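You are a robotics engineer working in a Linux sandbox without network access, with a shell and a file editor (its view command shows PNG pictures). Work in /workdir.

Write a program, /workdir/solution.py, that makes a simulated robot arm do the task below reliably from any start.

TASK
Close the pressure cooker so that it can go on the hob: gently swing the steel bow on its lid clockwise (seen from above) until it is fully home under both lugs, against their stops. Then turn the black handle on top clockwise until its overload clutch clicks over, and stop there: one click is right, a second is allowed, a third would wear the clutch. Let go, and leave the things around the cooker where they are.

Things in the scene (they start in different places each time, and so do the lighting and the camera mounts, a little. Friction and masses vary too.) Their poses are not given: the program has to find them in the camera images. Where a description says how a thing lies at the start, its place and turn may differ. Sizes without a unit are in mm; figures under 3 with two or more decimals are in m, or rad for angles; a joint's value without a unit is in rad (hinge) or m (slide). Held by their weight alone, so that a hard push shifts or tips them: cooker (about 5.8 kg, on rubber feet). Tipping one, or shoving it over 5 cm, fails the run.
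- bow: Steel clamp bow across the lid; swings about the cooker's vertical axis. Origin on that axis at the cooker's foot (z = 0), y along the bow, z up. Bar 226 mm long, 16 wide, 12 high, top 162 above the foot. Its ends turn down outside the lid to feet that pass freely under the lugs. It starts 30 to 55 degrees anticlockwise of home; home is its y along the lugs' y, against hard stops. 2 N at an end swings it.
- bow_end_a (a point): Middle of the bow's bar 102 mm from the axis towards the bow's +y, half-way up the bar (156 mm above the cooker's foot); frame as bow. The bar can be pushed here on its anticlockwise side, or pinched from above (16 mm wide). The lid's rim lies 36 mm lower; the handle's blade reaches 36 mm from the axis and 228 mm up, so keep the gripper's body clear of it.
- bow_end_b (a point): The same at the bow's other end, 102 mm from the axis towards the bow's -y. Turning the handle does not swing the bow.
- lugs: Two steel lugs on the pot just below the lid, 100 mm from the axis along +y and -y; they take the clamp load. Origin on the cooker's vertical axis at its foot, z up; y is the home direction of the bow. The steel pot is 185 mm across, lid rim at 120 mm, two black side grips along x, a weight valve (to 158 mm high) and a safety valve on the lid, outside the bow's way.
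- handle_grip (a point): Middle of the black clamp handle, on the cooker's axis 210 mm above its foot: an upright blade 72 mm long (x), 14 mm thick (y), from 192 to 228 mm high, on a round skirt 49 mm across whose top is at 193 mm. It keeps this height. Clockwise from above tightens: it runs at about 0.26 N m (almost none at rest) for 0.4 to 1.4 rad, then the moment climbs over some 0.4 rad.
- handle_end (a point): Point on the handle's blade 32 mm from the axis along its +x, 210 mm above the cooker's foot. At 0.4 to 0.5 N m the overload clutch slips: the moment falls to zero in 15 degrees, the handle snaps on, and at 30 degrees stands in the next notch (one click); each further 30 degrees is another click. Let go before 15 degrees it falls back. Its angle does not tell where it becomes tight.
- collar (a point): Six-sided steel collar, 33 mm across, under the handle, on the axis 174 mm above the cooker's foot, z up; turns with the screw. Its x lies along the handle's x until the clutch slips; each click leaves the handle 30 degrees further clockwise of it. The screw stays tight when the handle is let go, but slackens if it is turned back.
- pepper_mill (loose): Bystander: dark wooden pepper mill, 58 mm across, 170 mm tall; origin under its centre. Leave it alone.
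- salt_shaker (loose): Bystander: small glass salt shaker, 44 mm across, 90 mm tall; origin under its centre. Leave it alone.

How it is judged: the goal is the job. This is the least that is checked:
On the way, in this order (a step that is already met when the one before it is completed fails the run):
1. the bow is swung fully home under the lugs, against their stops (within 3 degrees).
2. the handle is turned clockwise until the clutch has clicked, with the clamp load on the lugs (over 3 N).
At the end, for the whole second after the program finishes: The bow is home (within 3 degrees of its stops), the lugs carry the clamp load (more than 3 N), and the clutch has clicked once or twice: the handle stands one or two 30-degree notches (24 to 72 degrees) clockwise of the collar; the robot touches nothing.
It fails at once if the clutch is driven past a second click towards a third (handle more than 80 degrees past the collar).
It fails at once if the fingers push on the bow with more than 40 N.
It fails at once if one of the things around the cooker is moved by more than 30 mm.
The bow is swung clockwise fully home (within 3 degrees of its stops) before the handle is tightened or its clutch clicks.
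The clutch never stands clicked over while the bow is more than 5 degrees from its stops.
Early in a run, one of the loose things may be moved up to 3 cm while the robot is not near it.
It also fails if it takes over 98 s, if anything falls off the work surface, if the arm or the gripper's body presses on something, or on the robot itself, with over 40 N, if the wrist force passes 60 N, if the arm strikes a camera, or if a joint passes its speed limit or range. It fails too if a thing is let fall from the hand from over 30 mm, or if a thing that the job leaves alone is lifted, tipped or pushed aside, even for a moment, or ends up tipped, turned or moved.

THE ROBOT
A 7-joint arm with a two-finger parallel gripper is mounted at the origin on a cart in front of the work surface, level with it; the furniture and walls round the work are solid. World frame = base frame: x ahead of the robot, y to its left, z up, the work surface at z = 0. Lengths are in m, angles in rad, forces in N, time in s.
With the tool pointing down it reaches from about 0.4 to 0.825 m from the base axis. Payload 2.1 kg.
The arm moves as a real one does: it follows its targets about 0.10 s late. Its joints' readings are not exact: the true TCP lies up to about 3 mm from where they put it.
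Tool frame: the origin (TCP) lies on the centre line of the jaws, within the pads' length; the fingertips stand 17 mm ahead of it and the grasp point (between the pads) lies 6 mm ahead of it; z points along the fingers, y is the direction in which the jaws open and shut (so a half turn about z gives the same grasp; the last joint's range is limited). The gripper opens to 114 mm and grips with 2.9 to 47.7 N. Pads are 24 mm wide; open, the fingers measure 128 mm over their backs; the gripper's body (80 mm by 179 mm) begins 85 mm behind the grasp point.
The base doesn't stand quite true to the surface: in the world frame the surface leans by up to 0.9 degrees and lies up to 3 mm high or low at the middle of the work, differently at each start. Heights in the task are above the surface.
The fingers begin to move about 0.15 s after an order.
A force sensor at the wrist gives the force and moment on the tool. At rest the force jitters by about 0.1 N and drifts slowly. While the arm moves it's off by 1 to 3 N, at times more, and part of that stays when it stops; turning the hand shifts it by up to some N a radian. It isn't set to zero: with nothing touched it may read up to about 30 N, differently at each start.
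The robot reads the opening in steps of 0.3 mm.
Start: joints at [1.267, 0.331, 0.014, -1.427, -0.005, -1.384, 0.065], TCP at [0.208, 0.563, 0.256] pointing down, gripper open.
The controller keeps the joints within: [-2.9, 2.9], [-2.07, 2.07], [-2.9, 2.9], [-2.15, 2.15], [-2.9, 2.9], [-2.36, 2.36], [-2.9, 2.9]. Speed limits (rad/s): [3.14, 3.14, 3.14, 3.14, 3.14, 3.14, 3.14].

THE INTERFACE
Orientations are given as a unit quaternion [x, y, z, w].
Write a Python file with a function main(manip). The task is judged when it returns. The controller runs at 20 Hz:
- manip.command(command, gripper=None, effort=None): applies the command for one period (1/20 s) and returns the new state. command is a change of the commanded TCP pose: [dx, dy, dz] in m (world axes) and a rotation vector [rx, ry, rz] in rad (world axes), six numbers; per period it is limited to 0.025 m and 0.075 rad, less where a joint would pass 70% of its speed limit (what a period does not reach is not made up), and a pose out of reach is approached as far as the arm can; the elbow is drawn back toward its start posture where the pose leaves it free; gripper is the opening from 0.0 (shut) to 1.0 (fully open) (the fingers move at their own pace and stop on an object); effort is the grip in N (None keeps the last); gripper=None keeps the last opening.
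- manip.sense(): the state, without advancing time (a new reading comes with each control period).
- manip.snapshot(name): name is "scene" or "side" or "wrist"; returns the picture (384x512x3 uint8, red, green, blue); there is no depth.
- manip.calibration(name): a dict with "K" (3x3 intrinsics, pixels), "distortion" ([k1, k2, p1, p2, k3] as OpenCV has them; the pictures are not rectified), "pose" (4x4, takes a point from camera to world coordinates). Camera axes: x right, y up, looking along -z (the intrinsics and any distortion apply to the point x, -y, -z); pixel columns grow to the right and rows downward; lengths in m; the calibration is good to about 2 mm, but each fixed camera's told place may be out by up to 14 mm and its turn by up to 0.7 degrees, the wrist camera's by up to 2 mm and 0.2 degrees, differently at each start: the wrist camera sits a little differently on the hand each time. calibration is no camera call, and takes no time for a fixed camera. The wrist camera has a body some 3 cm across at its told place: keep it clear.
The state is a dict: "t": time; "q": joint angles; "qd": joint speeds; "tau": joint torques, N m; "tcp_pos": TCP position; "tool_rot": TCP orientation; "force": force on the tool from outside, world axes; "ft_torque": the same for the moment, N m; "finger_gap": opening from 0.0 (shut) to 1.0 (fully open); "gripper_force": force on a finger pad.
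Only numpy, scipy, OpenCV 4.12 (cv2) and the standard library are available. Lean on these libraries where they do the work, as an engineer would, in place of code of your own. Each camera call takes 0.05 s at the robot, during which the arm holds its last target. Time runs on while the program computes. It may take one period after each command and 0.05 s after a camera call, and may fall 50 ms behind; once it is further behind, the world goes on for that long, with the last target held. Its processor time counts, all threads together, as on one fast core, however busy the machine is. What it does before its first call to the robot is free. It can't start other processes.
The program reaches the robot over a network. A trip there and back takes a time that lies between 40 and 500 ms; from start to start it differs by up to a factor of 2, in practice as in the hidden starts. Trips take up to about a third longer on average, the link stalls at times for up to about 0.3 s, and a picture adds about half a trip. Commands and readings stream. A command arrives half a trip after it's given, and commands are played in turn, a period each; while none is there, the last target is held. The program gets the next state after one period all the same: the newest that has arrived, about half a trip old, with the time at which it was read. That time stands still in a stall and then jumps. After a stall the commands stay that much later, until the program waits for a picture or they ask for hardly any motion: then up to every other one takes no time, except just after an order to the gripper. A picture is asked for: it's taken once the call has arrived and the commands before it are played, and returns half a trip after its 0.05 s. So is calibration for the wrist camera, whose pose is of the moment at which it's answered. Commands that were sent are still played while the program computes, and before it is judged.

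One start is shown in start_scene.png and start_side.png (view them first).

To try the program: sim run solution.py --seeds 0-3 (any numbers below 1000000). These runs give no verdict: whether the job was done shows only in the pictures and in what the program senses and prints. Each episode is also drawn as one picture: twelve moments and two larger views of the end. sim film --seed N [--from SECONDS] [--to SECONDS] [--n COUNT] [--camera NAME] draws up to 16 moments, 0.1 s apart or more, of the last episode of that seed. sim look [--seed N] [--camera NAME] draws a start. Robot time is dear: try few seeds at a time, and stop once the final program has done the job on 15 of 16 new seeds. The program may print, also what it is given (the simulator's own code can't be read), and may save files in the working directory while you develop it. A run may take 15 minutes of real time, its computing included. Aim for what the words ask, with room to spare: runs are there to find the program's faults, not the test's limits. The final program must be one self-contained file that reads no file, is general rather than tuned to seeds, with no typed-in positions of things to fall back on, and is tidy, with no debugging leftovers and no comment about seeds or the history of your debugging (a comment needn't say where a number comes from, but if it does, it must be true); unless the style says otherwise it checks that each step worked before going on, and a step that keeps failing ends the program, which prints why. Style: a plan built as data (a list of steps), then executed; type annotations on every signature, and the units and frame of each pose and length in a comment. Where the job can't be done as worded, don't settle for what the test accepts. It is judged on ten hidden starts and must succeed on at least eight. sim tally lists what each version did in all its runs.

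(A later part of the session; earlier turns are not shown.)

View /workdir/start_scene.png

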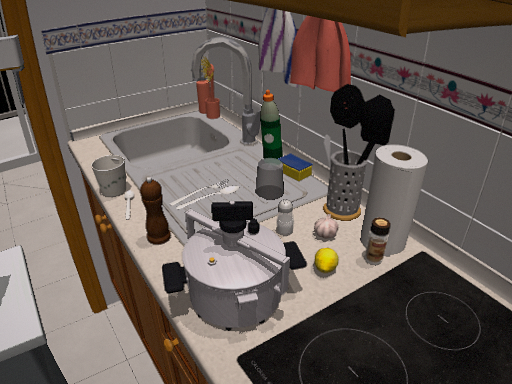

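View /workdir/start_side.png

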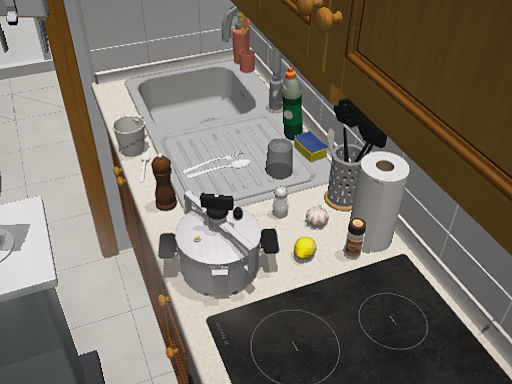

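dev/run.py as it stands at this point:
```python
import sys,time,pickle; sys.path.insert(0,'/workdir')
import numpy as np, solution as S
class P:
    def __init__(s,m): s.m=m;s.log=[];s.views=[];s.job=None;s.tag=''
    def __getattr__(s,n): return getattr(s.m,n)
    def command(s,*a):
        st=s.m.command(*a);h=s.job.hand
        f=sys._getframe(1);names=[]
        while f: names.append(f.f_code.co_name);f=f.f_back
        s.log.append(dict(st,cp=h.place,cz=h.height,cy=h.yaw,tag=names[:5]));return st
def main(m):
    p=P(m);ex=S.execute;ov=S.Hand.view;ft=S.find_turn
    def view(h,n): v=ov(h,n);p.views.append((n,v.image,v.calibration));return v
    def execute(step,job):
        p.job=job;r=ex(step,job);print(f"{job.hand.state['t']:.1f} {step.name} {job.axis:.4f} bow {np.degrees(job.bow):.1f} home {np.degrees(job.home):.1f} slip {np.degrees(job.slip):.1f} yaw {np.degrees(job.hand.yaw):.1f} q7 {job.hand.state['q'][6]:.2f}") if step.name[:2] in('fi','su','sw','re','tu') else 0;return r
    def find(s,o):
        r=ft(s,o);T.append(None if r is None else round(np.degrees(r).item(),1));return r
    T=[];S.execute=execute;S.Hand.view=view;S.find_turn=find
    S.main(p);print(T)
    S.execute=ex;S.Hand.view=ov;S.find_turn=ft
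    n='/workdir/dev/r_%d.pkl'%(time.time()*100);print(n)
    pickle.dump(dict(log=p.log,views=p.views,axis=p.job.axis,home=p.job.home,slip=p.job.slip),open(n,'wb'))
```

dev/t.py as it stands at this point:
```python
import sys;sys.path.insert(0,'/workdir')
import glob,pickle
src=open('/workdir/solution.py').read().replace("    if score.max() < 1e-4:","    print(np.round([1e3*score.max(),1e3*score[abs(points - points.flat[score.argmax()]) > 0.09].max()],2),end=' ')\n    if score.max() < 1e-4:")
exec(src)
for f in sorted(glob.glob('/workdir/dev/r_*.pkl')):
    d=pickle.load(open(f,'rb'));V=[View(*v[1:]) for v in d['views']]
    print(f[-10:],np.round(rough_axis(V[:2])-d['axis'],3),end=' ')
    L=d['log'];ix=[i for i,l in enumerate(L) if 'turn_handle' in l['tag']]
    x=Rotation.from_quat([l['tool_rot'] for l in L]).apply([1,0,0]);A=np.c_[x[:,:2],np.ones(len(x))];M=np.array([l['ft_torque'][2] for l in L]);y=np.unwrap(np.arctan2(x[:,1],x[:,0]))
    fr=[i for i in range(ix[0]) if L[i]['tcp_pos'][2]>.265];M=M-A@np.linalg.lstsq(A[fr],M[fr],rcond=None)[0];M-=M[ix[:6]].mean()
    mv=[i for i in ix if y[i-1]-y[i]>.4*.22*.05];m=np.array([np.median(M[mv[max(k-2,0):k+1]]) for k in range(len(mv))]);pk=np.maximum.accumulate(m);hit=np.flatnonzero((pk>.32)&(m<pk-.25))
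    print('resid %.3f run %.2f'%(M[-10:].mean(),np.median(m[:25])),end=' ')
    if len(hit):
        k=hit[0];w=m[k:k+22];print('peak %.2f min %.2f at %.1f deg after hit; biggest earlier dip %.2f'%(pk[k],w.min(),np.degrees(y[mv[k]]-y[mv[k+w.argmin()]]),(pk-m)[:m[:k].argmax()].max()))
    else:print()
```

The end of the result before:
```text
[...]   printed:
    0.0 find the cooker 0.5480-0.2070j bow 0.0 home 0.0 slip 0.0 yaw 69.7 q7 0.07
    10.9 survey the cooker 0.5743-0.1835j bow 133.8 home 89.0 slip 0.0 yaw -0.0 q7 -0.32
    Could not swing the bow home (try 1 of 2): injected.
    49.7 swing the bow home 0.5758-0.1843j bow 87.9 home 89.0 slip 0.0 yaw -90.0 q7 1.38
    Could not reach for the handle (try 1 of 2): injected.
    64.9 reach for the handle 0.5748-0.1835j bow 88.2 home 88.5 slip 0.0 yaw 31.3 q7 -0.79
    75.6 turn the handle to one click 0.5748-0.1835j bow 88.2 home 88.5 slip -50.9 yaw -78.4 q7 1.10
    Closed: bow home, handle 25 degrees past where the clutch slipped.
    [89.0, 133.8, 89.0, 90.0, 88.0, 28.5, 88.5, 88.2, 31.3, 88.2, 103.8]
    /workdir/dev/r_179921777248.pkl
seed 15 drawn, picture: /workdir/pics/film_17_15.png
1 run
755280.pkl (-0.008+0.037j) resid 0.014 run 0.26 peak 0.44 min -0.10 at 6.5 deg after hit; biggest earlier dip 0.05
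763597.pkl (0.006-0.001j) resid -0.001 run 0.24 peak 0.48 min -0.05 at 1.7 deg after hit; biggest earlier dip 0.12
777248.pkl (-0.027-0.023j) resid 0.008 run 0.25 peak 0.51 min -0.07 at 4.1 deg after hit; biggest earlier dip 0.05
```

```bash
cd /workdir; cat solution.py; awk 'length>100' solution.py
```

View /workdir/pics/film_15_10.png

```text
"""Close the pressure cooker: swing the bow home, then turn the handle to one click.

Unless a comment says otherwise, lengths are in m, angles in rad, forces in N,
moments in N m and times in s. Positions are in the world (base) frame, heights
are above the work surface, and angles about the vertical run anticlockwise from
world x, seen from above. Points in a level plane are complex numbers, x + iy.
"""
from __future__ import annotations

from contextlib import suppress
from dataclasses import dataclass, field
from typing import Any, Callable

import cv2
import numpy as np
from scipy.spatial.transform import Rotation

PERIOD = 0.05  # s, one control period
FULL_OPENING = 0.114  # m between the pads

# Round parts of the cooker as (radius, height), m.
LID_RIM = (0.096, 0.120)
SKIRT = (0.0235, 0.190)
STUD = (0.0045, 0.229)  # bright stud in the middle of the handle's top
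BAR_WIDTH = 0.016  # m
BLADE_WIDTH = 0.014  # m

# Moving about.
MAX_YAW_RATE = 1.2  # rad/s
TRAVEL_RADIUS = 0.5  # m from the base axis
LOOK_HEIGHT = 0.29  # m, TCP; the gripper's body stays below the wall cupboard
LOOK_SETBACK = 0.045  # m, TCP behind the axis along the tool's x, to centre the picture
CUPBOARD_SETBACK = 0.025  # m along world -x, away from the wall cupboard
CLEAR_HEIGHT = 0.265  # m, TCP; the fingertips pass 20 mm above the handle
STRADDLE_GAP = 0.044  # m between the pads
BUMP_FORCE = 10.0  # N

# Swinging the bow.
PINCH_RADIUS = 0.098  # m from the axis; the fingers stay inside the bow's own sweep
PINCH_HEIGHT = 0.157  # m, TCP; the fingertips are 10 mm below the bar
PINCH_EFFORT = 4.0  # N
SWING_RATE = 0.25  # rad/s
CREEP_RATE = 0.025  # rad/s
CREEP_FROM = np.radians(4.5)  # rad before home
SEAT_MARGIN = np.radians(7)  # rad commanded past home before giving up
SEAT_FORCE = 3.0  # N above the force that swings the bow

# Turning the handle.
HANDLE_HEIGHT = 0.223  # m, TCP; the fingertips are 13 mm above the skirt
HANDLE_EFFORT = 42.0  # N
TURN_RATE = 0.22  # rad/s
LONGEST_TURN = 2.45  # rad: free run, climb and one click
YIELD_TIME = 1.0  # s, time constant of giving way
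TIGHT_MOMENT = 0.35  # N m, between the running moment and the clutch's
SLIP_SHARE = 0.3  # the clutch has slipped once the moment is below this share of its peak
JAM_MOMENT = 0.9  # N m
FOLLOW_THROUGH = np.radians(16)  # rad turned on after the drop


class StepFailed(Exception):
    """A step did not have the effect it should; the message says why."""


def wrap(angle: Any, period: float, middle: float = 0.0) -> Any:
    """The equivalent of an angle (rad), modulo `period`, that is nearest to `middle`."""
    return (angle - middle + period / 2) % period - period / 2 + middle


# ---------------------------------------------------------------- perception


@dataclass
class View:
    """A picture and the calibration of the camera that took it."""

    image: np.ndarray
    calibration: dict[str, np.ndarray]

    def plan(self, points: np.ndarray, height: float) -> np.ndarray:
        """The colours seen at a 2-D array of world points (m) on a level plane."""
        pose, matrix = self.calibration["pose"], self.calibration["K"]
        world = np.dstack([points.real, points.imag, np.full(points.shape, height)])
        camera = (world - pose[:3, 3]) @ pose[:3, :3] * [1, -1, -1]
        pinhole = camera[..., :2] / camera[..., 2:] * np.diag(matrix)[:2] + matrix[:2, 2]
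        straight = cv2.undistort(self.image, matrix, self.calibration["distortion"])
        return cv2.remap(straight.astype(np.float32), pinhole.astype(np.float32), None,
                         cv2.INTER_LINEAR, borderMode=cv2.BORDER_REPLICATE)

    def edges(self, points: np.ndarray, height: float) -> np.ndarray:
        """Edges on a plan grid: strength (0 to 1) times the squared unit normal.

        Squaring ignores which side is the brighter, and the logarithm makes an
        edge in shadow count as much as one in the light.
        """
        plan = cv2.GaussianBlur(np.log(self.plan(points, height) + 20), (0, 0), 0.7)
        slope = (cv2.Sobel(plan, -1, 1, 0) + 1j * cv2.Sobel(plan, -1, 0, 1)) / 8
        return (slope**2).sum(2) / ((abs(slope) ** 2).sum(2) + 0.002)


@dataclass(frozen=True)
class Sighting:
    """A wrist picture of the cooker and where it puts the axis (world, m)."""

    view: View
    axis: complex


@dataclass(frozen=True)
class Outline:
    """Straight edges of a part that looks the same after a half turn.

    Each edge is a pair of points in the part's own frame (m, origin on the
    cooker's axis); its twin across the axis is implied.
    """

    height: float  # m
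    segments: tuple[tuple[complex, complex], ...]


BOW = Outline(0.159, ((0.045 + 0.008j, 0.108 + 0.008j), (0.045 - 0.008j, 0.108 - 0.008j),
                      (0.113 - 0.008j, 0.113 + 0.008j)))
BLADE = Outline(0.222, ((0.018 + 0.007j, 0.032 + 0.007j), (0.018 - 0.007j, 0.032 - 0.007j),
                        (0.036 - 0.004j, 0.036 + 0.004j)))
# The pot's side grips and lugs, with x along the lugs.
POT = Outline(0.100, ((0.035 + 0.100j, 0.035 + 0.126j), (-0.035 + 0.100j, -0.035 + 0.126j),
                      (-0.030 + 0.130j, 0.030 + 0.130j), (0.108 - 0.015j, 0.108 + 0.015j),
                      (0.102 + 0.017j, 0.108 + 0.017j), (0.102 - 0.017j, 0.108 - 0.017j)))
ANGLES = np.radians(np.arange(0, 180, 0.25))  # rad, the turns tried for an outline


def grid(centre: complex, half_size: float, pitch: float) -> np.ndarray:
    """A square of points about `centre` (m); columns run along x, rows along y."""
    count = round(half_size / pitch)
    offsets = np.arange(-count, count + 1) * pitch
    return centre + offsets[None, :] + 1j * offsets[:, None]


def circle_match(view: View, points: np.ndarray, circle: tuple[float, float]) -> np.ndarray:
    """How well a (radius, height) circle centred on each grid point fits the edges."""
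    radius, height = circle
    pitch = abs(points[0, 1] - points[0, 0])
    around = grid(0j, radius + 3 * pitch, pitch)
    weight = np.exp(-(((abs(around) - radius) / pitch) ** 2))
    kernel = weight / weight.sum() * np.exp(2j * np.angle(around))
    edges = view.edges(points, height)
    return cv2.filter2D(edges.real, -1, kernel.real) + cv2.filter2D(edges.imag, -1, kernel.imag)


def rough_axis(views: list[View]) -> complex:
    """The cooker's axis (world, m) to about 5 cm: a black handle over a light round lid."""
    pitch = 0.003
    points = grid(0.5 + 0j, 0.7, pitch)[:, 130:370]  # the work surface ahead of the robot
    score = np.ones(points.shape)
    for view in views:
        lid = view.plan(points, LID_RIM[1]).min(2)
        handle = view.plan(points, 0.198).max(2)
        threshold = np.percentile(view.image.max(2), [1, 55]).mean()  # between black and grey
        light = cv2.blur((lid > threshold).astype(np.float32), (45, 45))
        black = cv2.blur((handle < threshold).astype(np.float32), (11, 11))
        rim = cv2.dilate(circle_match(view, points, LID_RIM).clip(0), np.ones((5, 5)))
        # Spread each camera's vote over the error of its told pose.
        score *= cv2.GaussianBlur(cv2.dilate(rim**2 * light * black, np.ones((13, 13))), (0, 0), 5)
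    score[abs(points) > 0.825] = 0  # out of the arm's reach
    if score.max() < 1.5e-3:
        raise StepFailed("the fixed cameras show no cooker")
    return complex(points.flat[score.argmax()])


def fine_axis(view: View, guess: complex) -> complex:
    """The cooker's axis (world, m) at the handle, from a wrist picture taken above it."""
    points = grid(guess, 0.19, 0.001)
    score = sum(circle_match(view, points, circle) for circle in (LID_RIM, SKIRT, STUD)) / 3
    score[abs(points - guess) > 0.09] = 0
    if score.max() < 0.35:
        raise StepFailed("the wrist camera shows no lid and handle")
    points = grid(complex(points.flat[score.argmax()]), 0.008, 0.0005)
    return complex(points.flat[circle_match(view, points, STUD).argmax()])


def outline_match(view: View, axis: complex, outline: Outline) -> np.ndarray:
    """How well the outline fits the edges at each of ANGLES about `axis` (world, m)."""
    pitch = 0.001
    runs = [np.linspace(a, b, round(abs(b - a) / pitch) + 1) for a, b in outline.segments]
    normals = np.concatenate([1j * np.gradient(run) / abs(run[1] - run[0]) for run in runs])
    own = np.concatenate(runs)
    own, normals = np.r_[own, -own], np.r_[normals, normals]
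    points = grid(axis, abs(own).max() + 0.005, pitch)
    edges = view.edges(points, outline.height)
    turns = np.exp(1j * ANGLES)[:, None]
    cells = (axis + turns * own - points[0, 0]) / pitch
    columns, rows = cells.real.astype(np.float32), cells.imag.astype(np.float32)
    seen = cv2.remap(np.dstack([edges.real, edges.imag]), columns, rows, cv2.INTER_LINEAR)
    return ((seen[..., 0] + 1j * seen[..., 1]) / (turns * normals) ** 2).real.mean(1)


def find_turn(sightings: list[Sighting], outline: Outline) -> float | None:
    """A part's direction (world, rad, modulo a half turn), or None if it is not clearly seen."""
    score = np.mean([outline_match(seen.view, seen.axis, outline) for seen in sightings], axis=0)
    best = ANGLES[score.argmax()]
    rival = score[abs(wrap(ANGLES - best, np.pi)) > 0.2].max()
    return float(best) if score.max() > max(0.15, 1.2 * rival) else None


# -------------------------------------------------------------------- motion


class Hand:
    """The gripper, pointing straight down, and the pose last commanded for it."""

    def __init__(self, manip: Any) -> None:
        self.manip = manip
        self.state: dict[str, Any] = manip.sense()
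        self.place = 0j  # TCP x + iy, world, m
        self.height = 0.0  # TCP z, world, m
        self.yaw = 0.0  # direction of the tool's x (the camera's side), world, rad
        self.rotation = Rotation.identity()  # tool to world
        self.free_moments: list[tuple[float, float]] = []  # (yaw, rad; moment about z, N m)
        self.anchor()

    def anchor(self) -> None:
        """Take the measured pose as the commanded one; for a hand that is free and at rest."""
        self.place, self.height = self.measured_place(), self.state["tcp_pos"][2]
        self.yaw = self.measured_yaw()
        self.rotation = Rotation.from_quat(self.state["tool_rot"])

    def measured_place(self) -> complex:
        """TCP x + iy (world, m) as last read."""
        return complex(*self.state["tcp_pos"][:2])

    def measured_yaw(self) -> float:
        """Yaw (world, rad) as last read, on the same turn as the commanded yaw."""
        x_axis = Rotation.from_quat(self.state["tool_rot"]).apply([1, 0, 0])
        return wrap(np.arctan2(x_axis[1], x_axis[0]), 2 * np.pi, self.yaw)

    def gap(self) -> float:
        """The distance between the pads (m) as last read."""
        return self.state["finger_gap"] * FULL_OPENING

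    def step(self, place: complex, height: float, yaw: float) -> None:
        """Command a pose (world; m, m, rad) for one period."""
        rotation = Rotation.from_euler("xz", [np.pi, yaw])
        shift = place - self.place
        turn = (rotation * self.rotation.inv()).as_rotvec()
        self.state = self.manip.command(np.r_[shift.real, shift.imag, height - self.height, turn])
        self.place, self.height, self.yaw, self.rotation = place, height, yaw, rotation
        if self.state["tcp_pos"][2] > CLEAR_HEIGHT:
            self.free_moments.append((self.measured_yaw(), self.state["ft_torque"][2]))

    def moment_meter(self) -> Callable[[], float]:
        """A reader of the outside moment about world z (N m), zeroed now on the free hand.

        The sensor's offset is a sinusoid of the yaw, and can outgrow the clutch's
        moment. It is fitted to the readings taken while the hand turned in free air.
        """
        yaws, moments = np.transpose(self.free_moments)
        basis = np.c_[np.cos(yaws), np.sin(yaws), np.ones_like(yaws)]
        cosine, sine, _ = np.linalg.lstsq(basis, moments, rcond=None)[0]

        def swing() -> float:
            return cosine * np.cos(self.measured_yaw()) + sine * np.sin(self.measured_yaw())

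        zero = self.hold(0.3)[5] - swing()
        return lambda: self.state["ft_torque"][2] - swing() - zero

    def hold(self, duration: float) -> np.ndarray:
        """Stand still for `duration` (s); returns the mean force and moment (world; N, N m)."""
        readings = []
        for _ in range(round(duration / PERIOD)):
            self.state = self.manip.command(np.zeros(6))
            readings.append(np.r_[self.state["force"], self.state["ft_torque"]])
        return np.mean(readings, axis=0)

    def settle(self, duration: float) -> None:
        """Wait until every command sent has been played, then `duration` (s) more."""
        self.manip.calibration("wrist")  # answered only after the queued commands
        self.hold(duration)

    def move(self, place: complex, height: float, yaw: float, speed: float = 0.25,
             force_limit: float = np.inf) -> None:
        """Go smoothly in a straight line to a pose (world; m, m, rad) at up to `speed` (m/s).

        Fails if the wrist force changes by more than `force_limit` (N) on the way.
        """
        place_0, height_0, yaw_0, force_0 = self.place, self.height, self.yaw, self.state["force"]
        distance = np.hypot(abs(place - place_0), height - height_0)
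        count = round(1.5 * max(distance / speed, abs(yaw - yaw_0) / MAX_YAW_RATE, 0.3) / PERIOD)
        for time in np.arange(1, count + 1) / count:
            share = time**2 * (3 - 2 * time)
            self.step(place_0 + share * (place - place_0), height_0 + share * (height - height_0),
                      yaw_0 + share * (yaw - yaw_0))
            if np.linalg.norm(self.state["force"] - force_0) > force_limit:
                raise StepFailed("the hand ran into something")

    def order_jaws(self, gap: float, effort: float | None = None) -> None:
        """Send the jaws towards `gap` (m) with a grip of `effort` (N), without waiting."""
        self.state = self.manip.command(np.zeros(6), gap / FULL_OPENING, effort)

    def wait_until(self, condition: Callable[[], bool], complaint: str) -> None:
        """Stand still until `condition` holds; fails with `complaint` after 3 s."""
        for _ in range(round(3.0 / PERIOD)):
            if condition():
                return
            self.hold(PERIOD)
        raise StepFailed(complaint)

    def grip(self, width: float, effort: float, name: str) -> None:
        """Close on a part `width` (m) thick with `effort` (N), and check that it is there."""
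        self.order_jaws(0.0, effort)
        self.wait_until(lambda: self.gap() < width + 0.004, f"the jaws did not close on the {name}")
        self.hold(0.4)
        if self.gap() < width - 0.004:
            raise StepFailed(f"the jaws missed the {name}")

    def release(self) -> None:
        """Open the jaws to the straddling gap, and check that they got there."""
        self.order_jaws(STRADDLE_GAP)
        self.wait_until(lambda: self.gap() > STRADDLE_GAP - 0.003, "the jaws did not open")

    def view(self, camera: str) -> View:
        """A picture from the named camera, with its calibration."""
        return View(self.manip.snapshot(camera), self.manip.calibration(camera))


# --------------------------------------------------------------------- steps


@dataclass
class Job:
    """The hand and what has been found out about the cooker."""

    hand: Hand
    axis: complex = 0j  # the cooker's axis, world, m
    bow: float = 0.0  # direction from the axis to the bow's end nearer the robot, world, rad
    home: float = 0.0  # the same with the bow against its stops
    slip: float = 0.0  # the hand's yaw at which the clutch gave way, world, rad
    sightings: list[Sighting] = field(default_factory=list)


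def look(job: Job, yaw: float) -> Sighting:
    """Photograph the cooker from above with the hand at `yaw` (world, rad)."""
    hand = job.hand
    hand.move(job.axis - LOOK_SETBACK * np.exp(1j * yaw) - CUPBOARD_SETBACK, LOOK_HEIGHT, yaw)
    hand.settle(0.7)
    view = hand.view("wrist")
    hand.hold(PERIOD)
    hand.anchor()
    return Sighting(view, fine_axis(view, job.axis))


def lower_onto(hand: Hand, place: complex, height: float, yaw: float) -> None:
    """Bring the open jaws down around a part, to a TCP pose (world; m, m, rad)."""
    hand.order_jaws(STRADDLE_GAP)
    hand.move(place, CLEAR_HEIGHT, yaw)
    hand.settle(0.2)
    free = hand.hold(0.2)
    hand.move(place, height, yaw, speed=0.08, force_limit=BUMP_FORCE)
    hand.settle(0.2)
    if np.linalg.norm((hand.hold(0.2) - free)[:3]) > BUMP_FORCE:
        raise StepFailed("the fingers came down on something")


def bow_pose(job: Job, angle: float) -> tuple[complex, float, float]:
    """TCP place, height and yaw (world; m, m, rad) that pinch the bow's end at `angle`."""
    return job.axis + PINCH_RADIUS * np.exp(1j * angle), PINCH_HEIGHT, angle - np.pi


def withdraw(job: Job) -> None:
    """Let go and lift the hand clear of the cooker, drawing back from the wall cupboard."""
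    hand = job.hand
    if hand.height < CLEAR_HEIGHT - 0.005:
        hand.release()
        hand.hold(0.3)
        hand.move(hand.place, min(hand.height + 0.04, CLEAR_HEIGHT), hand.yaw, speed=0.12)
        hand.move(hand.place - CUPBOARD_SETBACK, LOOK_HEIGHT, hand.yaw)


def find_cooker(job: Job) -> None:
    """Place the cooker roughly with the two fixed cameras."""
    job.axis = rough_axis([job.hand.view("scene"), job.hand.view("side")])


def travel(job: Job) -> None:
    """Go half-way round to the cooker, keeping off both the robot's base and the cupboard."""
    hand = job.hand
    bearing = (np.angle(hand.place) + np.angle(job.axis)) / 2
    place = TRAVEL_RADIUS * np.exp(1j * bearing)
    hand.move(place, LOOK_HEIGHT, np.pi / 2, speed=0.3)
    hand.wait_until(lambda: abs(hand.measured_place() - place) < 0.05, "the arm did not follow")


def survey(job: Job) -> None:
    """Find the axis, the bow and its home from two wrist views with different shadows."""
    job.sightings = []
    for yaw in (np.pi / 2, 0.0):
        job.sightings.append(look(job, yaw))
        job.axis = np.mean([seen.axis for seen in job.sightings])
    lugs, bow = find_turn(job.sightings, POT), find_turn(job.sightings, BOW)
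    if lugs is None or bow is None:
        raise StepFailed("the wrist camera does not show both the bow and the lugs")
    swing = wrap(bow - lugs, np.pi)
    if not np.radians(-4) < swing < np.radians(62):
        raise StepFailed(f"the bow seems to stand {np.degrees(swing):.0f} degrees from home")
    job.home = wrap(lugs, np.pi, np.angle(-job.axis) % (2 * np.pi) - 0.4)
    job.bow = job.home + swing


def seat_bow(job: Job) -> None:
    """Creep the pinched bow on clockwise until the force shows that it has met its stops."""
    hand = job.hand
    clockwise = -1j * np.exp(1j * job.home)
    resistance = []  # N, against the swing, with the sensor's offset still in it
    while job.bow > job.home - SEAT_MARGIN:
        job.bow -= CREEP_RATE * PERIOD
        hand.step(*bow_pose(job, job.bow))
        resistance.append(-(complex(*hand.state["force"][:2]) / clockwise).real)
        if len(resistance) > 20 and np.median(resistance[-5:]) > np.median(resistance) + SEAT_FORCE:
            reached = wrap(np.angle(hand.measured_place() - job.axis) - job.home, 2 * np.pi)
            if abs(reached) > np.radians(3):
                raise StepFailed(f"the bow stuck {np.degrees(reached):.0f} degrees from home")
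            return
    raise StepFailed("the bow met no stop")


def check_bow(job: Job, seen: Sighting) -> None:
    """Fail if the picture shows the bow off home; in deep shadow the felt stop has to do."""
    bow = find_turn([seen], BOW)
    if bow is not None and (short := np.degrees(wrap(bow - job.home, np.pi))) > 3:
        raise StepFailed(f"the bow stands {short:.1f} degrees short of home")


def swing_bow(job: Job) -> None:
    """Pinch the bow's near end lightly, swing it against its stops, let go and look."""
    hand = job.hand
    lower_onto(hand, *bow_pose(job, job.bow))
    hand.grip(BAR_WIDTH, PINCH_EFFORT, "bow")
    near_home = min(job.bow, job.home + CREEP_FROM)
    for angle in np.arange(job.bow, near_home, -SWING_RATE * PERIOD):
        hand.step(*bow_pose(job, angle))
    job.bow = near_home
    hand.settle(0.1)
    seat_bow(job)
    withdraw(job)
    seen = look(job, -np.pi / 2)
    check_bow(job, seen)
    # Between views half a turn apart, the error of the camera's mount cancels.
    job.sightings = [job.sightings[0], seen]
    job.axis = np.mean([each.axis for each in job.sightings])


def reach_handle(job: Job) -> None:
    """Straddle the blade, with the last joint wound back far enough for the whole turn."""
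    hand = job.hand
    blade = find_turn(job.sightings, BLADE)
    if blade is None:
        raise StepFailed("the wrist camera does not show the handle's blade")
    # The last joint's angle grows as the yaw falls; centre the longest turn in its range.
    yaw = wrap(blade, np.pi, hand.yaw + hand.state["q"][6] + LONGEST_TURN / 2)
    lower_onto(hand, job.axis, HANDLE_HEIGHT, yaw)


def turn_handle(job: Job) -> None:
    """Turn clockwise until the moment collapses at the clutch, then on into the next notch."""
    hand = job.hand
    read_moment = hand.moment_meter()
    hand.grip(BLADE_WIDTH, HANDLE_EFFORT, "handle")
    end = hand.yaw - LONGEST_TURN
    moments: list[float] = []  # N m, against the turn
    peak, clicked = 0.0, False
    while hand.yaw > end:
        yaw_before = hand.measured_yaw()
        # The screw decides where the handle is: let the commanded position give way to it.
        place = hand.place + (hand.measured_place() - hand.place) * PERIOD / YIELD_TIME
        height = hand.height + (hand.state["tcp_pos"][2] - hand.height) * PERIOD / YIELD_TIME
        hand.step(place, height, hand.yaw - TURN_RATE * PERIOD)
        if abs(hand.gap() - BLADE_WIDTH) > 0.008:
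            raise StepFailed("the handle slipped in the jaws")
        # The moment also falls when a stall of the link halts the hand: skip such readings.
        if clicked or yaw_before - hand.measured_yaw() < 0.4 * TURN_RATE * PERIOD:
            continue
        moments.append(read_moment())
        moment = np.median(moments[-3:])
        if moment > JAM_MOMENT:
            raise StepFailed(f"the handle is jammed at {moment:.2f} N m")
        if moment > peak:
            peak, job.slip = moment, hand.measured_yaw()
        elif peak > TIGHT_MOMENT and moment < SLIP_SHARE * peak:
            clicked, end = True, hand.measured_yaw() - FOLLOW_THROUGH
    if not clicked:
        raise StepFailed("the clutch was not felt to slip within the longest possible turn")
    hand.settle(0.3)


def confirm(job: Job) -> None:
    """Check from above that the handle has stayed beyond its slip and the bow is home."""
    seen = look(job, job.hand.yaw)
    check_bow(job, seen)
    blade = find_turn([seen], BLADE)
    if blade is None:
        raise StepFailed("the wrist camera does not show the handle's blade")
    beyond = np.degrees(wrap(job.slip - blade, np.pi))
    if not 8 < beyond < 70:
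        raise StepFailed(f"the handle stands {beyond:.0f} degrees past where the clutch slipped")
    print(f"Closed: bow home, handle {beyond:.0f} degrees past where the clutch slipped.")


# ---------------------------------------------------------------------- plan


@dataclass(frozen=True)
class Step:
    """One step of the plan. Its action raises StepFailed unless it has worked."""

    name: str
    action: Callable[[Job], None]
    tries: int = 1
    before_retry: tuple[Callable[[Job], None], ...] = ()


PLAN = [
    Step("find the cooker", find_cooker, tries=3),
    Step("travel to the cooker", travel),
    Step("survey the cooker", survey, tries=2),
    Step("swing the bow home", swing_bow, tries=2, before_retry=(survey,)),
    Step("reach for the handle", reach_handle, tries=2, before_retry=(survey,)),
    Step("turn the handle to one click", turn_handle),  # once only, to spare the clutch
    Step("let go", withdraw, tries=2),
    Step("confirm that the cooker is closed", confirm, tries=2),
]


def execute(step: Step, job: Job) -> bool:
    """Run a step until it works or its tries are used up, backing off after each failure."""
    for attempt in range(step.tries):
        try:
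            for action in (*(step.before_retry if attempt else ()), step.action):
                action(job)
            return True
        except StepFailed as failure:
            print(f"Could not {step.name} (try {attempt + 1} of {step.tries}): {failure}.")
            with suppress(StepFailed):
                withdraw(job)
    return False


def main(manip: Any) -> None:
    """Carry out the plan, and stop at a step that keeps failing."""
    job = Job(Hand(manip))
    for step in PLAN:
        if not execute(step, job):
            print(f"Stopped: could not {step.name}.")
            return
```

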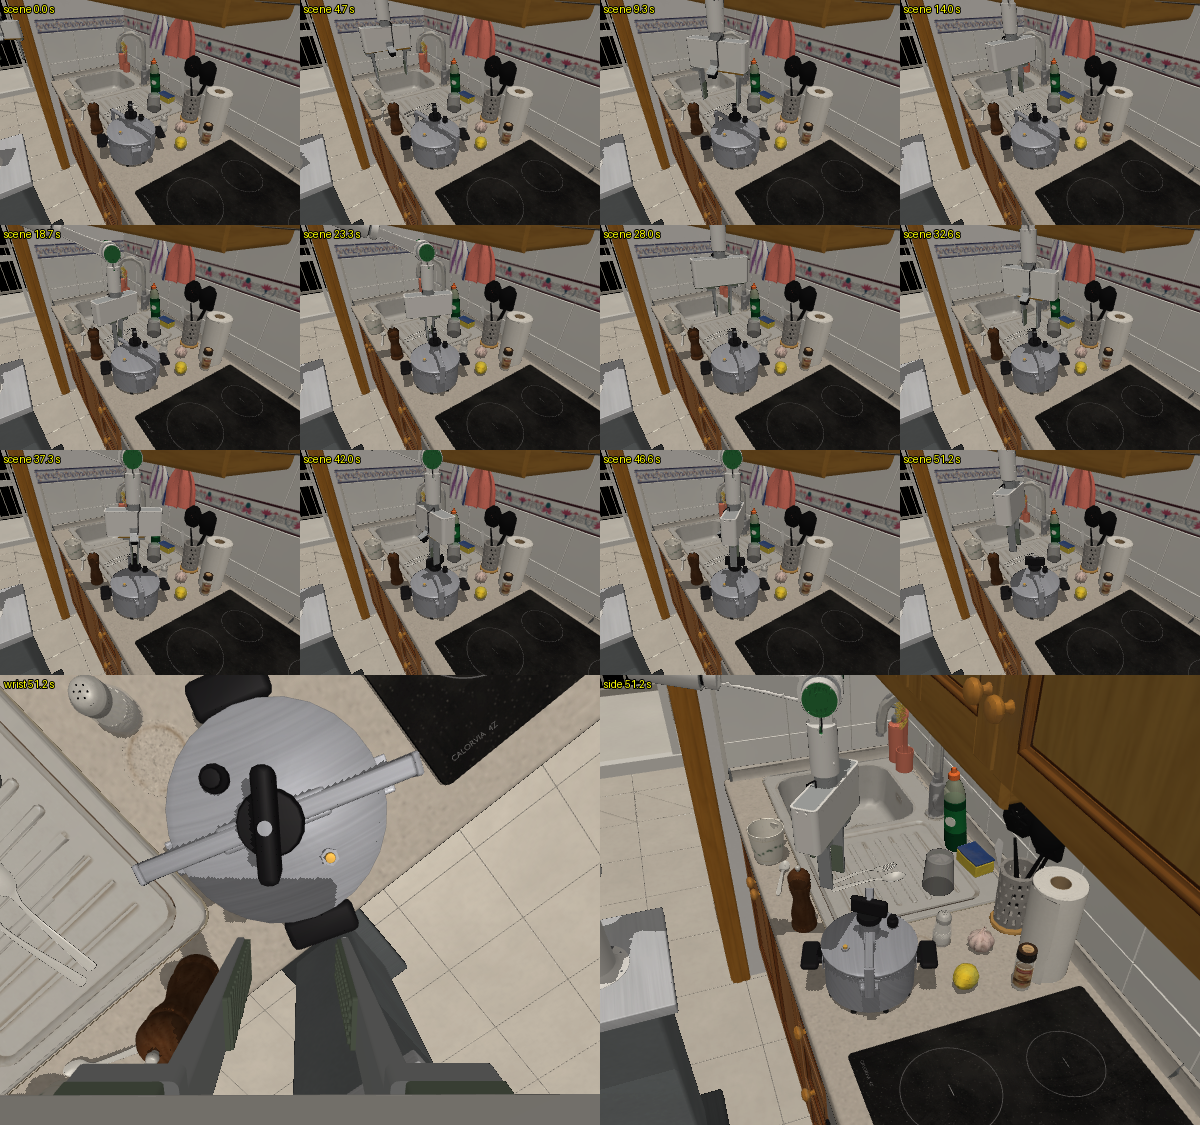

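```bash
cd /workdir; python - <<'E'
s=open('solution.py').read()
def rep(a,b):
    global s
    assert s.count(a)==1,a
    s=s.replace(a,b)
rep('''    job.home = wrap(lugs, np.pi, np.angle(-job.axis) % (2 * np.pi) - 0.4)
''','''    # Take the end that is nearer the robot half-way through the swing.
    job.home = wrap(lugs, np.pi, np.angle(-job.axis) % (2 * np.pi) - swing / 2)
''')
rep('''[:, 130:370]  # the work surface ahead of the robot
''','''  # searched area, world, m
    points = points[:, (points[0].real > 0.2) & (points[0].real < 0.9)]
''')
rep("        def swing() -> float:","        def offset() -> float:")
rep("[5] - swing()","[5] - offset()")
rep("- swing() - zero","- offset() - zero")
open('solution.py','w').write(s)
E
sim run solution.py --seeds 100-107
```

```text
seed 100: ran (48.16 s, 0.85 s of it while the program computed)
  peaks (forces smoothed over 0.04 s; joint_speed as a share of its limit): {'wrist_N': 8.63, 'joint_speed': 0.46}
  printed:
    Closed: bow home, handle 25 degrees past where the clutch slipped.
seed 101: ran (54.42 s, 0.74 s of it while the program computed)
  peaks (forces smoothed over 0.04 s; joint_speed as a share of its limit): {'wrist_N': 10.07, 'joint_speed': 0.47}
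  printed:
    Closed: bow home, handle 17 degrees past where the clutch slipped.
seed 102: ran (54.36 s, 0.82 s of it while the program computed)
  peaks (forces smoothed over 0.04 s; joint_speed as a share of its limit): {'wrist_N': 10.41, 'joint_speed': 0.48}
  printed:
    Closed: bow home, handle 19 degrees past where the clutch slipped.
seed 103: ran (49.88 s, 0.83 s of it while the program computed)
  peaks (forces smoothed over 0.04 s; joint_speed as a share of its limit): {'wrist_N': 7.57, 'joint_speed': 0.48}
  printed:
    Closed: bow home, handle 23 degrees past where the clutch slipped.
seed 104: ran (50.17 s, 0.81 s of it while the program computed)
  peaks (forces smoothed over 0.04 s; joint_speed as a share of its limit): {'wrist_N': 12.61, 'joint_speed': 0.49}
  printed:
    Closed: bow home, handle 20 degrees past where the clutch slipped.
seed 105: ran (48.42 s, 0.88 s of it while the program computed)
  peaks (forces smoothed over 0.04 s; joint_speed as a share of its limit): {'wrist_N': 8.18, 'joint_speed': 0.47}
  printed:
    Closed: bow home, handle 23 degrees past where the clutch slipped.
seed 106: ran (52.12 s, 0.9 s of it while the program computed)
  peaks (forces smoothed over 0.04 s; joint_speed as a share of its limit): {'wrist_N': 9.22, 'joint_speed': 0.48}
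  printed:
    Closed: bow home, handle 27 degrees past where the clutch slipped.
seed 107: ran (48.47 s, 0.75 s of it while the program computed)
  peaks (forces smoothed over 0.04 s; joint_speed as a share of its limit): {'wrist_N': 10.73, 'joint_speed': 0.46}
  printed:
    Closed: bow home, handle 14 degrees past where the clutch slipped.
seed 100 drawn, picture: /workdir/pics/film_25_100.png
seed 101 drawn, picture: /workdir/pics/film_25_101.png
seed 102 drawn, picture: /workdir/pics/film_25_102.png
seed 103 drawn, picture: /workdir/pics/film_25_103.png
seed 104 drawn, picture: /workdir/pics/film_25_104.png
seed 105 drawn, picture: /workdir/pics/film_25_105.png
seed 106 drawn, picture: /workdir/pics/film_25_106.png
seed 107 drawn, picture: /workdir/pics/film_25_107.png
8 run
```

```bash
cd /workdir; sim run solution.py --seeds 108-115 | grep -v -e drawn -e printed; sim tally; python - <<'E'
import cv2,glob,numpy as np
I=[cv2.imread(sorted(glob.glob(f'/workdir/pics/film_*_{s}.png'))[-1]) for s in range(100,116)]
T=[np.hstack([cv2.resize(i[:225,:300][60:210,40:220],(300,250)),cv2.resize(i[450:675,900:][60:210,40:220],(300,250)),cv2.resize(i[675:1025,90:510],(300,250))]) for i in I]
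cv2.imwrite('dev/d.png',np.vstack([np.hstack(T[k:k+2]) for k in range(0,16,2)]))
E
```

View /workdir/dev/d.png

```text
seed 108: ran (48.4 s, 0.75 s of it while the program computed)
  peaks (forces smoothed over 0.04 s; joint_speed as a share of its limit): {'wrist_N': 9.6, 'joint_speed': 0.49}
    Closed: bow home, handle 20 degrees past where the clutch slipped.
seed 109: ran (46.47 s, 0.83 s of it while the program computed)
  peaks (forces smoothed over 0.04 s; joint_speed as a share of its limit): {'wrist_N': 10.41, 'joint_speed': 0.53}
    Closed: bow home, handle 25 degrees past where the clutch slipped.
seed 110: ran (49.41 s, 0.93 s of it while the program computed)
  peaks (forces smoothed over 0.04 s; joint_speed as a share of its limit): {'wrist_N': 9.98, 'joint_speed': 0.49}
    Closed: bow home, handle 21 degrees past where the clutch slipped.
seed 111: ran (51.75 s, 0.74 s of it while the program computed)
  peaks (forces smoothed over 0.04 s; joint_speed as a share of its limit): {'wrist_N': 10.51, 'joint_speed': 0.49}
    Closed: bow home, handle 19 degrees past where the clutch slipped.
seed 112: ran (49.45 s, 0.88 s of it while the program computed)
  peaks (forces smoothed over 0.04 s; joint_speed as a share of its limit): {'wrist_N': 10.88, 'joint_speed': 0.49}
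    Closed: bow home, handle 20 degrees past where the clutch slipped.
seed 113: ran (45.56 s, 0.86 s of it while the program computed)
  peaks (forces smoothed over 0.04 s; joint_speed as a share of its limit): {'wrist_N': 7.48, 'joint_speed': 0.46}
    Closed: bow home, handle 24 degrees past where the clutch slipped.
seed 114: ran (49.03 s, 0.78 s of it while the program computed)
  peaks (forces smoothed over 0.04 s; joint_speed as a share of its limit): {'wrist_N': 9.34, 'joint_speed': 0.52}
    Closed: bow home, handle 21 degrees past where the clutch slipped.
seed 115: ran (48.99 s, 0.85 s of it while the program computed)
  peaks (forces smoothed over 0.04 s; joint_speed as a share of its limit): {'wrist_N': 8.73, 'joint_speed': 0.49}
    Closed: bow home, handle 9 degrees past where the clutch slipped.
8 run
version 1, dev/p0.py: 1 runs, on seeds 0; peak wrist force 0 N, highest fall 0 mm, largest shift of a thing to be left alone 1 mm
version 2, dev/p1.py: 4 runs, on seeds 0-3; peak wrist force 4 N, highest fall 0 mm, largest shift of a thing to be left alone 1 mm
version 3, dev/p2.py: 1 runs, on seeds 0; peak wrist force 22 N, highest fall 0 mm, largest shift of a thing to be left alone 1 mm
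version 4, dev/run.py: 10 runs, on seeds 0-2,10-14; peak wrist force 18 N, highest fall 0 mm, largest shift of a thing to be left alone 1 mm
version 5, dev/fault.py: 1 runs, on seeds 15; peak wrist force 9 N, highest fall 0 mm, largest shift of a thing to be left alone 1 mm
version 6, solution.py as it stands: 16 runs, on seeds 100-115; peak wrist force 13 N, highest fall 0 mm, largest shift of a thing to be left alone 1 mm
```

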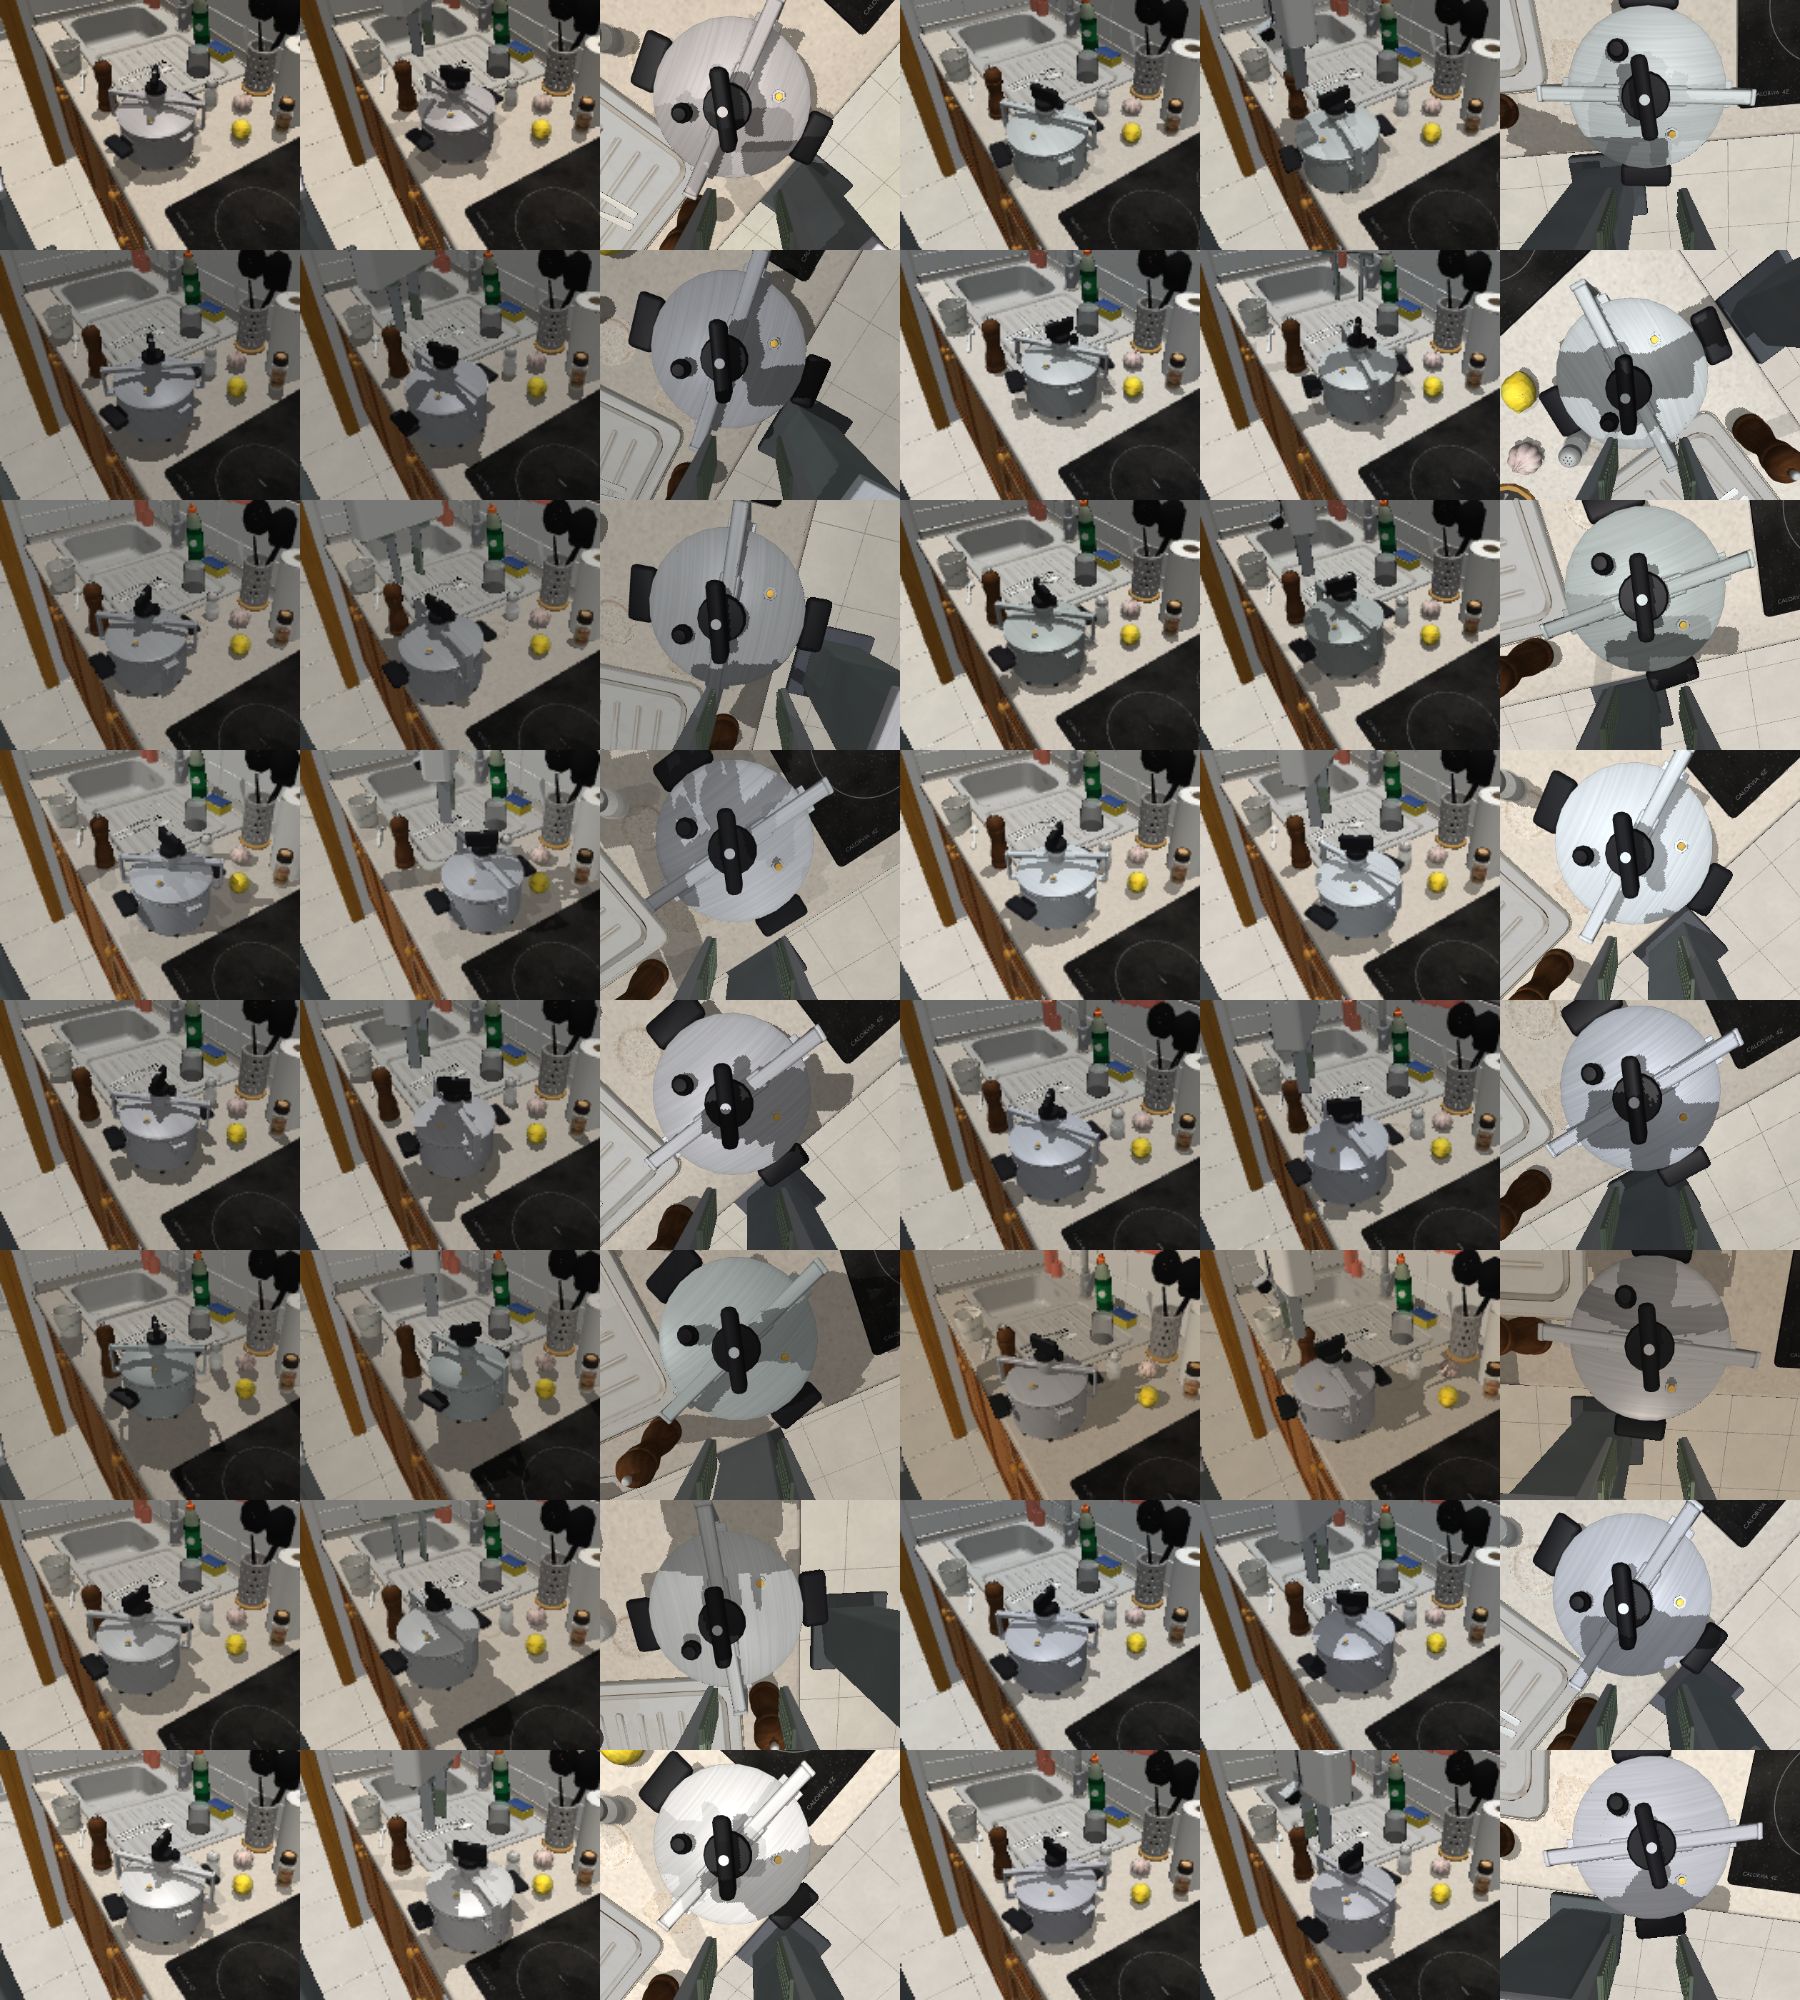

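```bash
cd /workdir; sim run dev/run.py --seeds 115; cat > dev/t.py <<'E'
import sys,glob,pickle,numpy as np
from scipy.spatial.transform import Rotation
d=pickle.load(open(sorted(glob.glob('/workdir/dev/r_*.pkl'))[-1],'rb'));L=d['log'];ix=[i for i,l in enumerate(L) if 'turn_handle' in l['tag']]
x=Rotation.from_quat([l['tool_rot'] for l in L]).apply([1,0,0]);A=np.c_[x[:,:2],np.ones(len(x))];M=np.array([l['ft_torque'][2] for l in L]);y=np.degrees(np.unwrap(np.arctan2(x[:,1],x[:,0])))
fr=[i for i in range(ix[0]) if L[i]['tcp_pos'][2]>.265];M=M-A@np.linalg.lstsq(A[fr],M[fr],rcond=None)[0];M-=M[ix[:6]].mean()
print(' '.join(f'{y[i]:.1f}:{M[i]:.2f}' for i in range(ix[-90],ix[-1]+14)))
E
python dev/t.py
```

```text
seed 115: ran (48.99 s, 0.85 s of it while the program computed)
  peaks (forces smoothed over 0.04 s; joint_speed as a share of its limit): {'wrist_N': 8.73, 'joint_speed': 0.49}
  printed:
    0.0 find the cooker 0.5090-0.2550j bow 0.0 home 0.0 slip 0.0 yaw 69.8 q7 0.07
    11.0 survey the cooker 0.4888-0.2600j bow 156.2 home 104.8 slip 0.0 yaw -0.0 q7 -0.50
    28.2 swing the bow home 0.4886-0.2602j bow 102.9 home 104.8 slip 0.0 yaw -90.0 q7 1.20
    34.6 reach for the handle 0.4886-0.2602j bow 102.9 home 104.8 slip 0.0 yaw 99.5 q7 -2.15
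    43.7 turn the handle to one click 0.4886-0.2602j bow 102.9 home 104.8 slip 30.1 yaw 8.1 q7 -0.58
    Closed: bow home, handle 9 degrees past where the clutch slipped.
    [104.8, 156.2, 105.5, 99.5, 104.2, 21.0]
    /workdir/dev/r_179921820874.pkl
seed 115 drawn, picture: /workdir/pics/film_34_115.png
1 run
65.2:0.33 64.4:0.25 64.0:0.34 63.3:0.26 62.7:0.32 62.0:0.33 61.2:0.34 60.7:0.34 60.0:0.33 59.5:0.37 58.7:0.35 58.1:0.34 57.7:0.38 57.1:0.36 56.7:0.34 55.9:0.40 55.2:0.40 54.6:0.43 53.8:0.43 53.2:0.42 52.8:0.45 51.9:0.47 51.3:0.44 50.7:0.44 50.1:0.44 49.6:0.45 48.9:0.46 48.3:0.47 47.6:0.48 47.1:0.48 46.3:0.49 45.7:0.49 45.1:0.50 44.7:0.50 43.9:0.51 43.3:0.50 42.9:0.51 42.3:0.52 41.4:0.52 40.8:0.52 40.5:0.54 39.9:0.54 38.9:0.54 38.4:0.54 37.8:0.56 37.0:0.57 36.3:0.56 35.7:0.58 35.4:0.58 34.8:0.58 33.9:0.59 33.4:0.59 32.9:0.60 32.0:0.60 31.4:0.60 30.9:0.62 30.1:0.62 29.3:0.38 29.0:0.58 28.3:0.51 27.3:0.38 26.7:0.42 25.8:0.25 25.3:0.33 24.5:0.12 24.1:0.18 23.4:0.15 22.6:0.16 21.9:0.16 21.3:0.03 20.2:0.01 20.1:0.01 19.9:0.07 19.0:0.24 18.5:0.36 17.9:0.46 17.3:0.48 17.0:0.42 16.6:0.46 15.5:0.48 14.7:0.43 14.2:0.50 13.6:0.50 12.9:0.46 8.7:0.30 8.4:0.32 8.4:0.38 8.1:0.19 8.2:0.28 8.1:0.38 8.1:0.29 8.2:0.31 8.0:0.24 8.1:0.40 8.2:0.41 8.3:0.60 8.2:0.44 7.5:0.01 7.7:0.00 7.7:-0.00 7.6:-0.00 7.7:-0.00 7.7:0.00
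```

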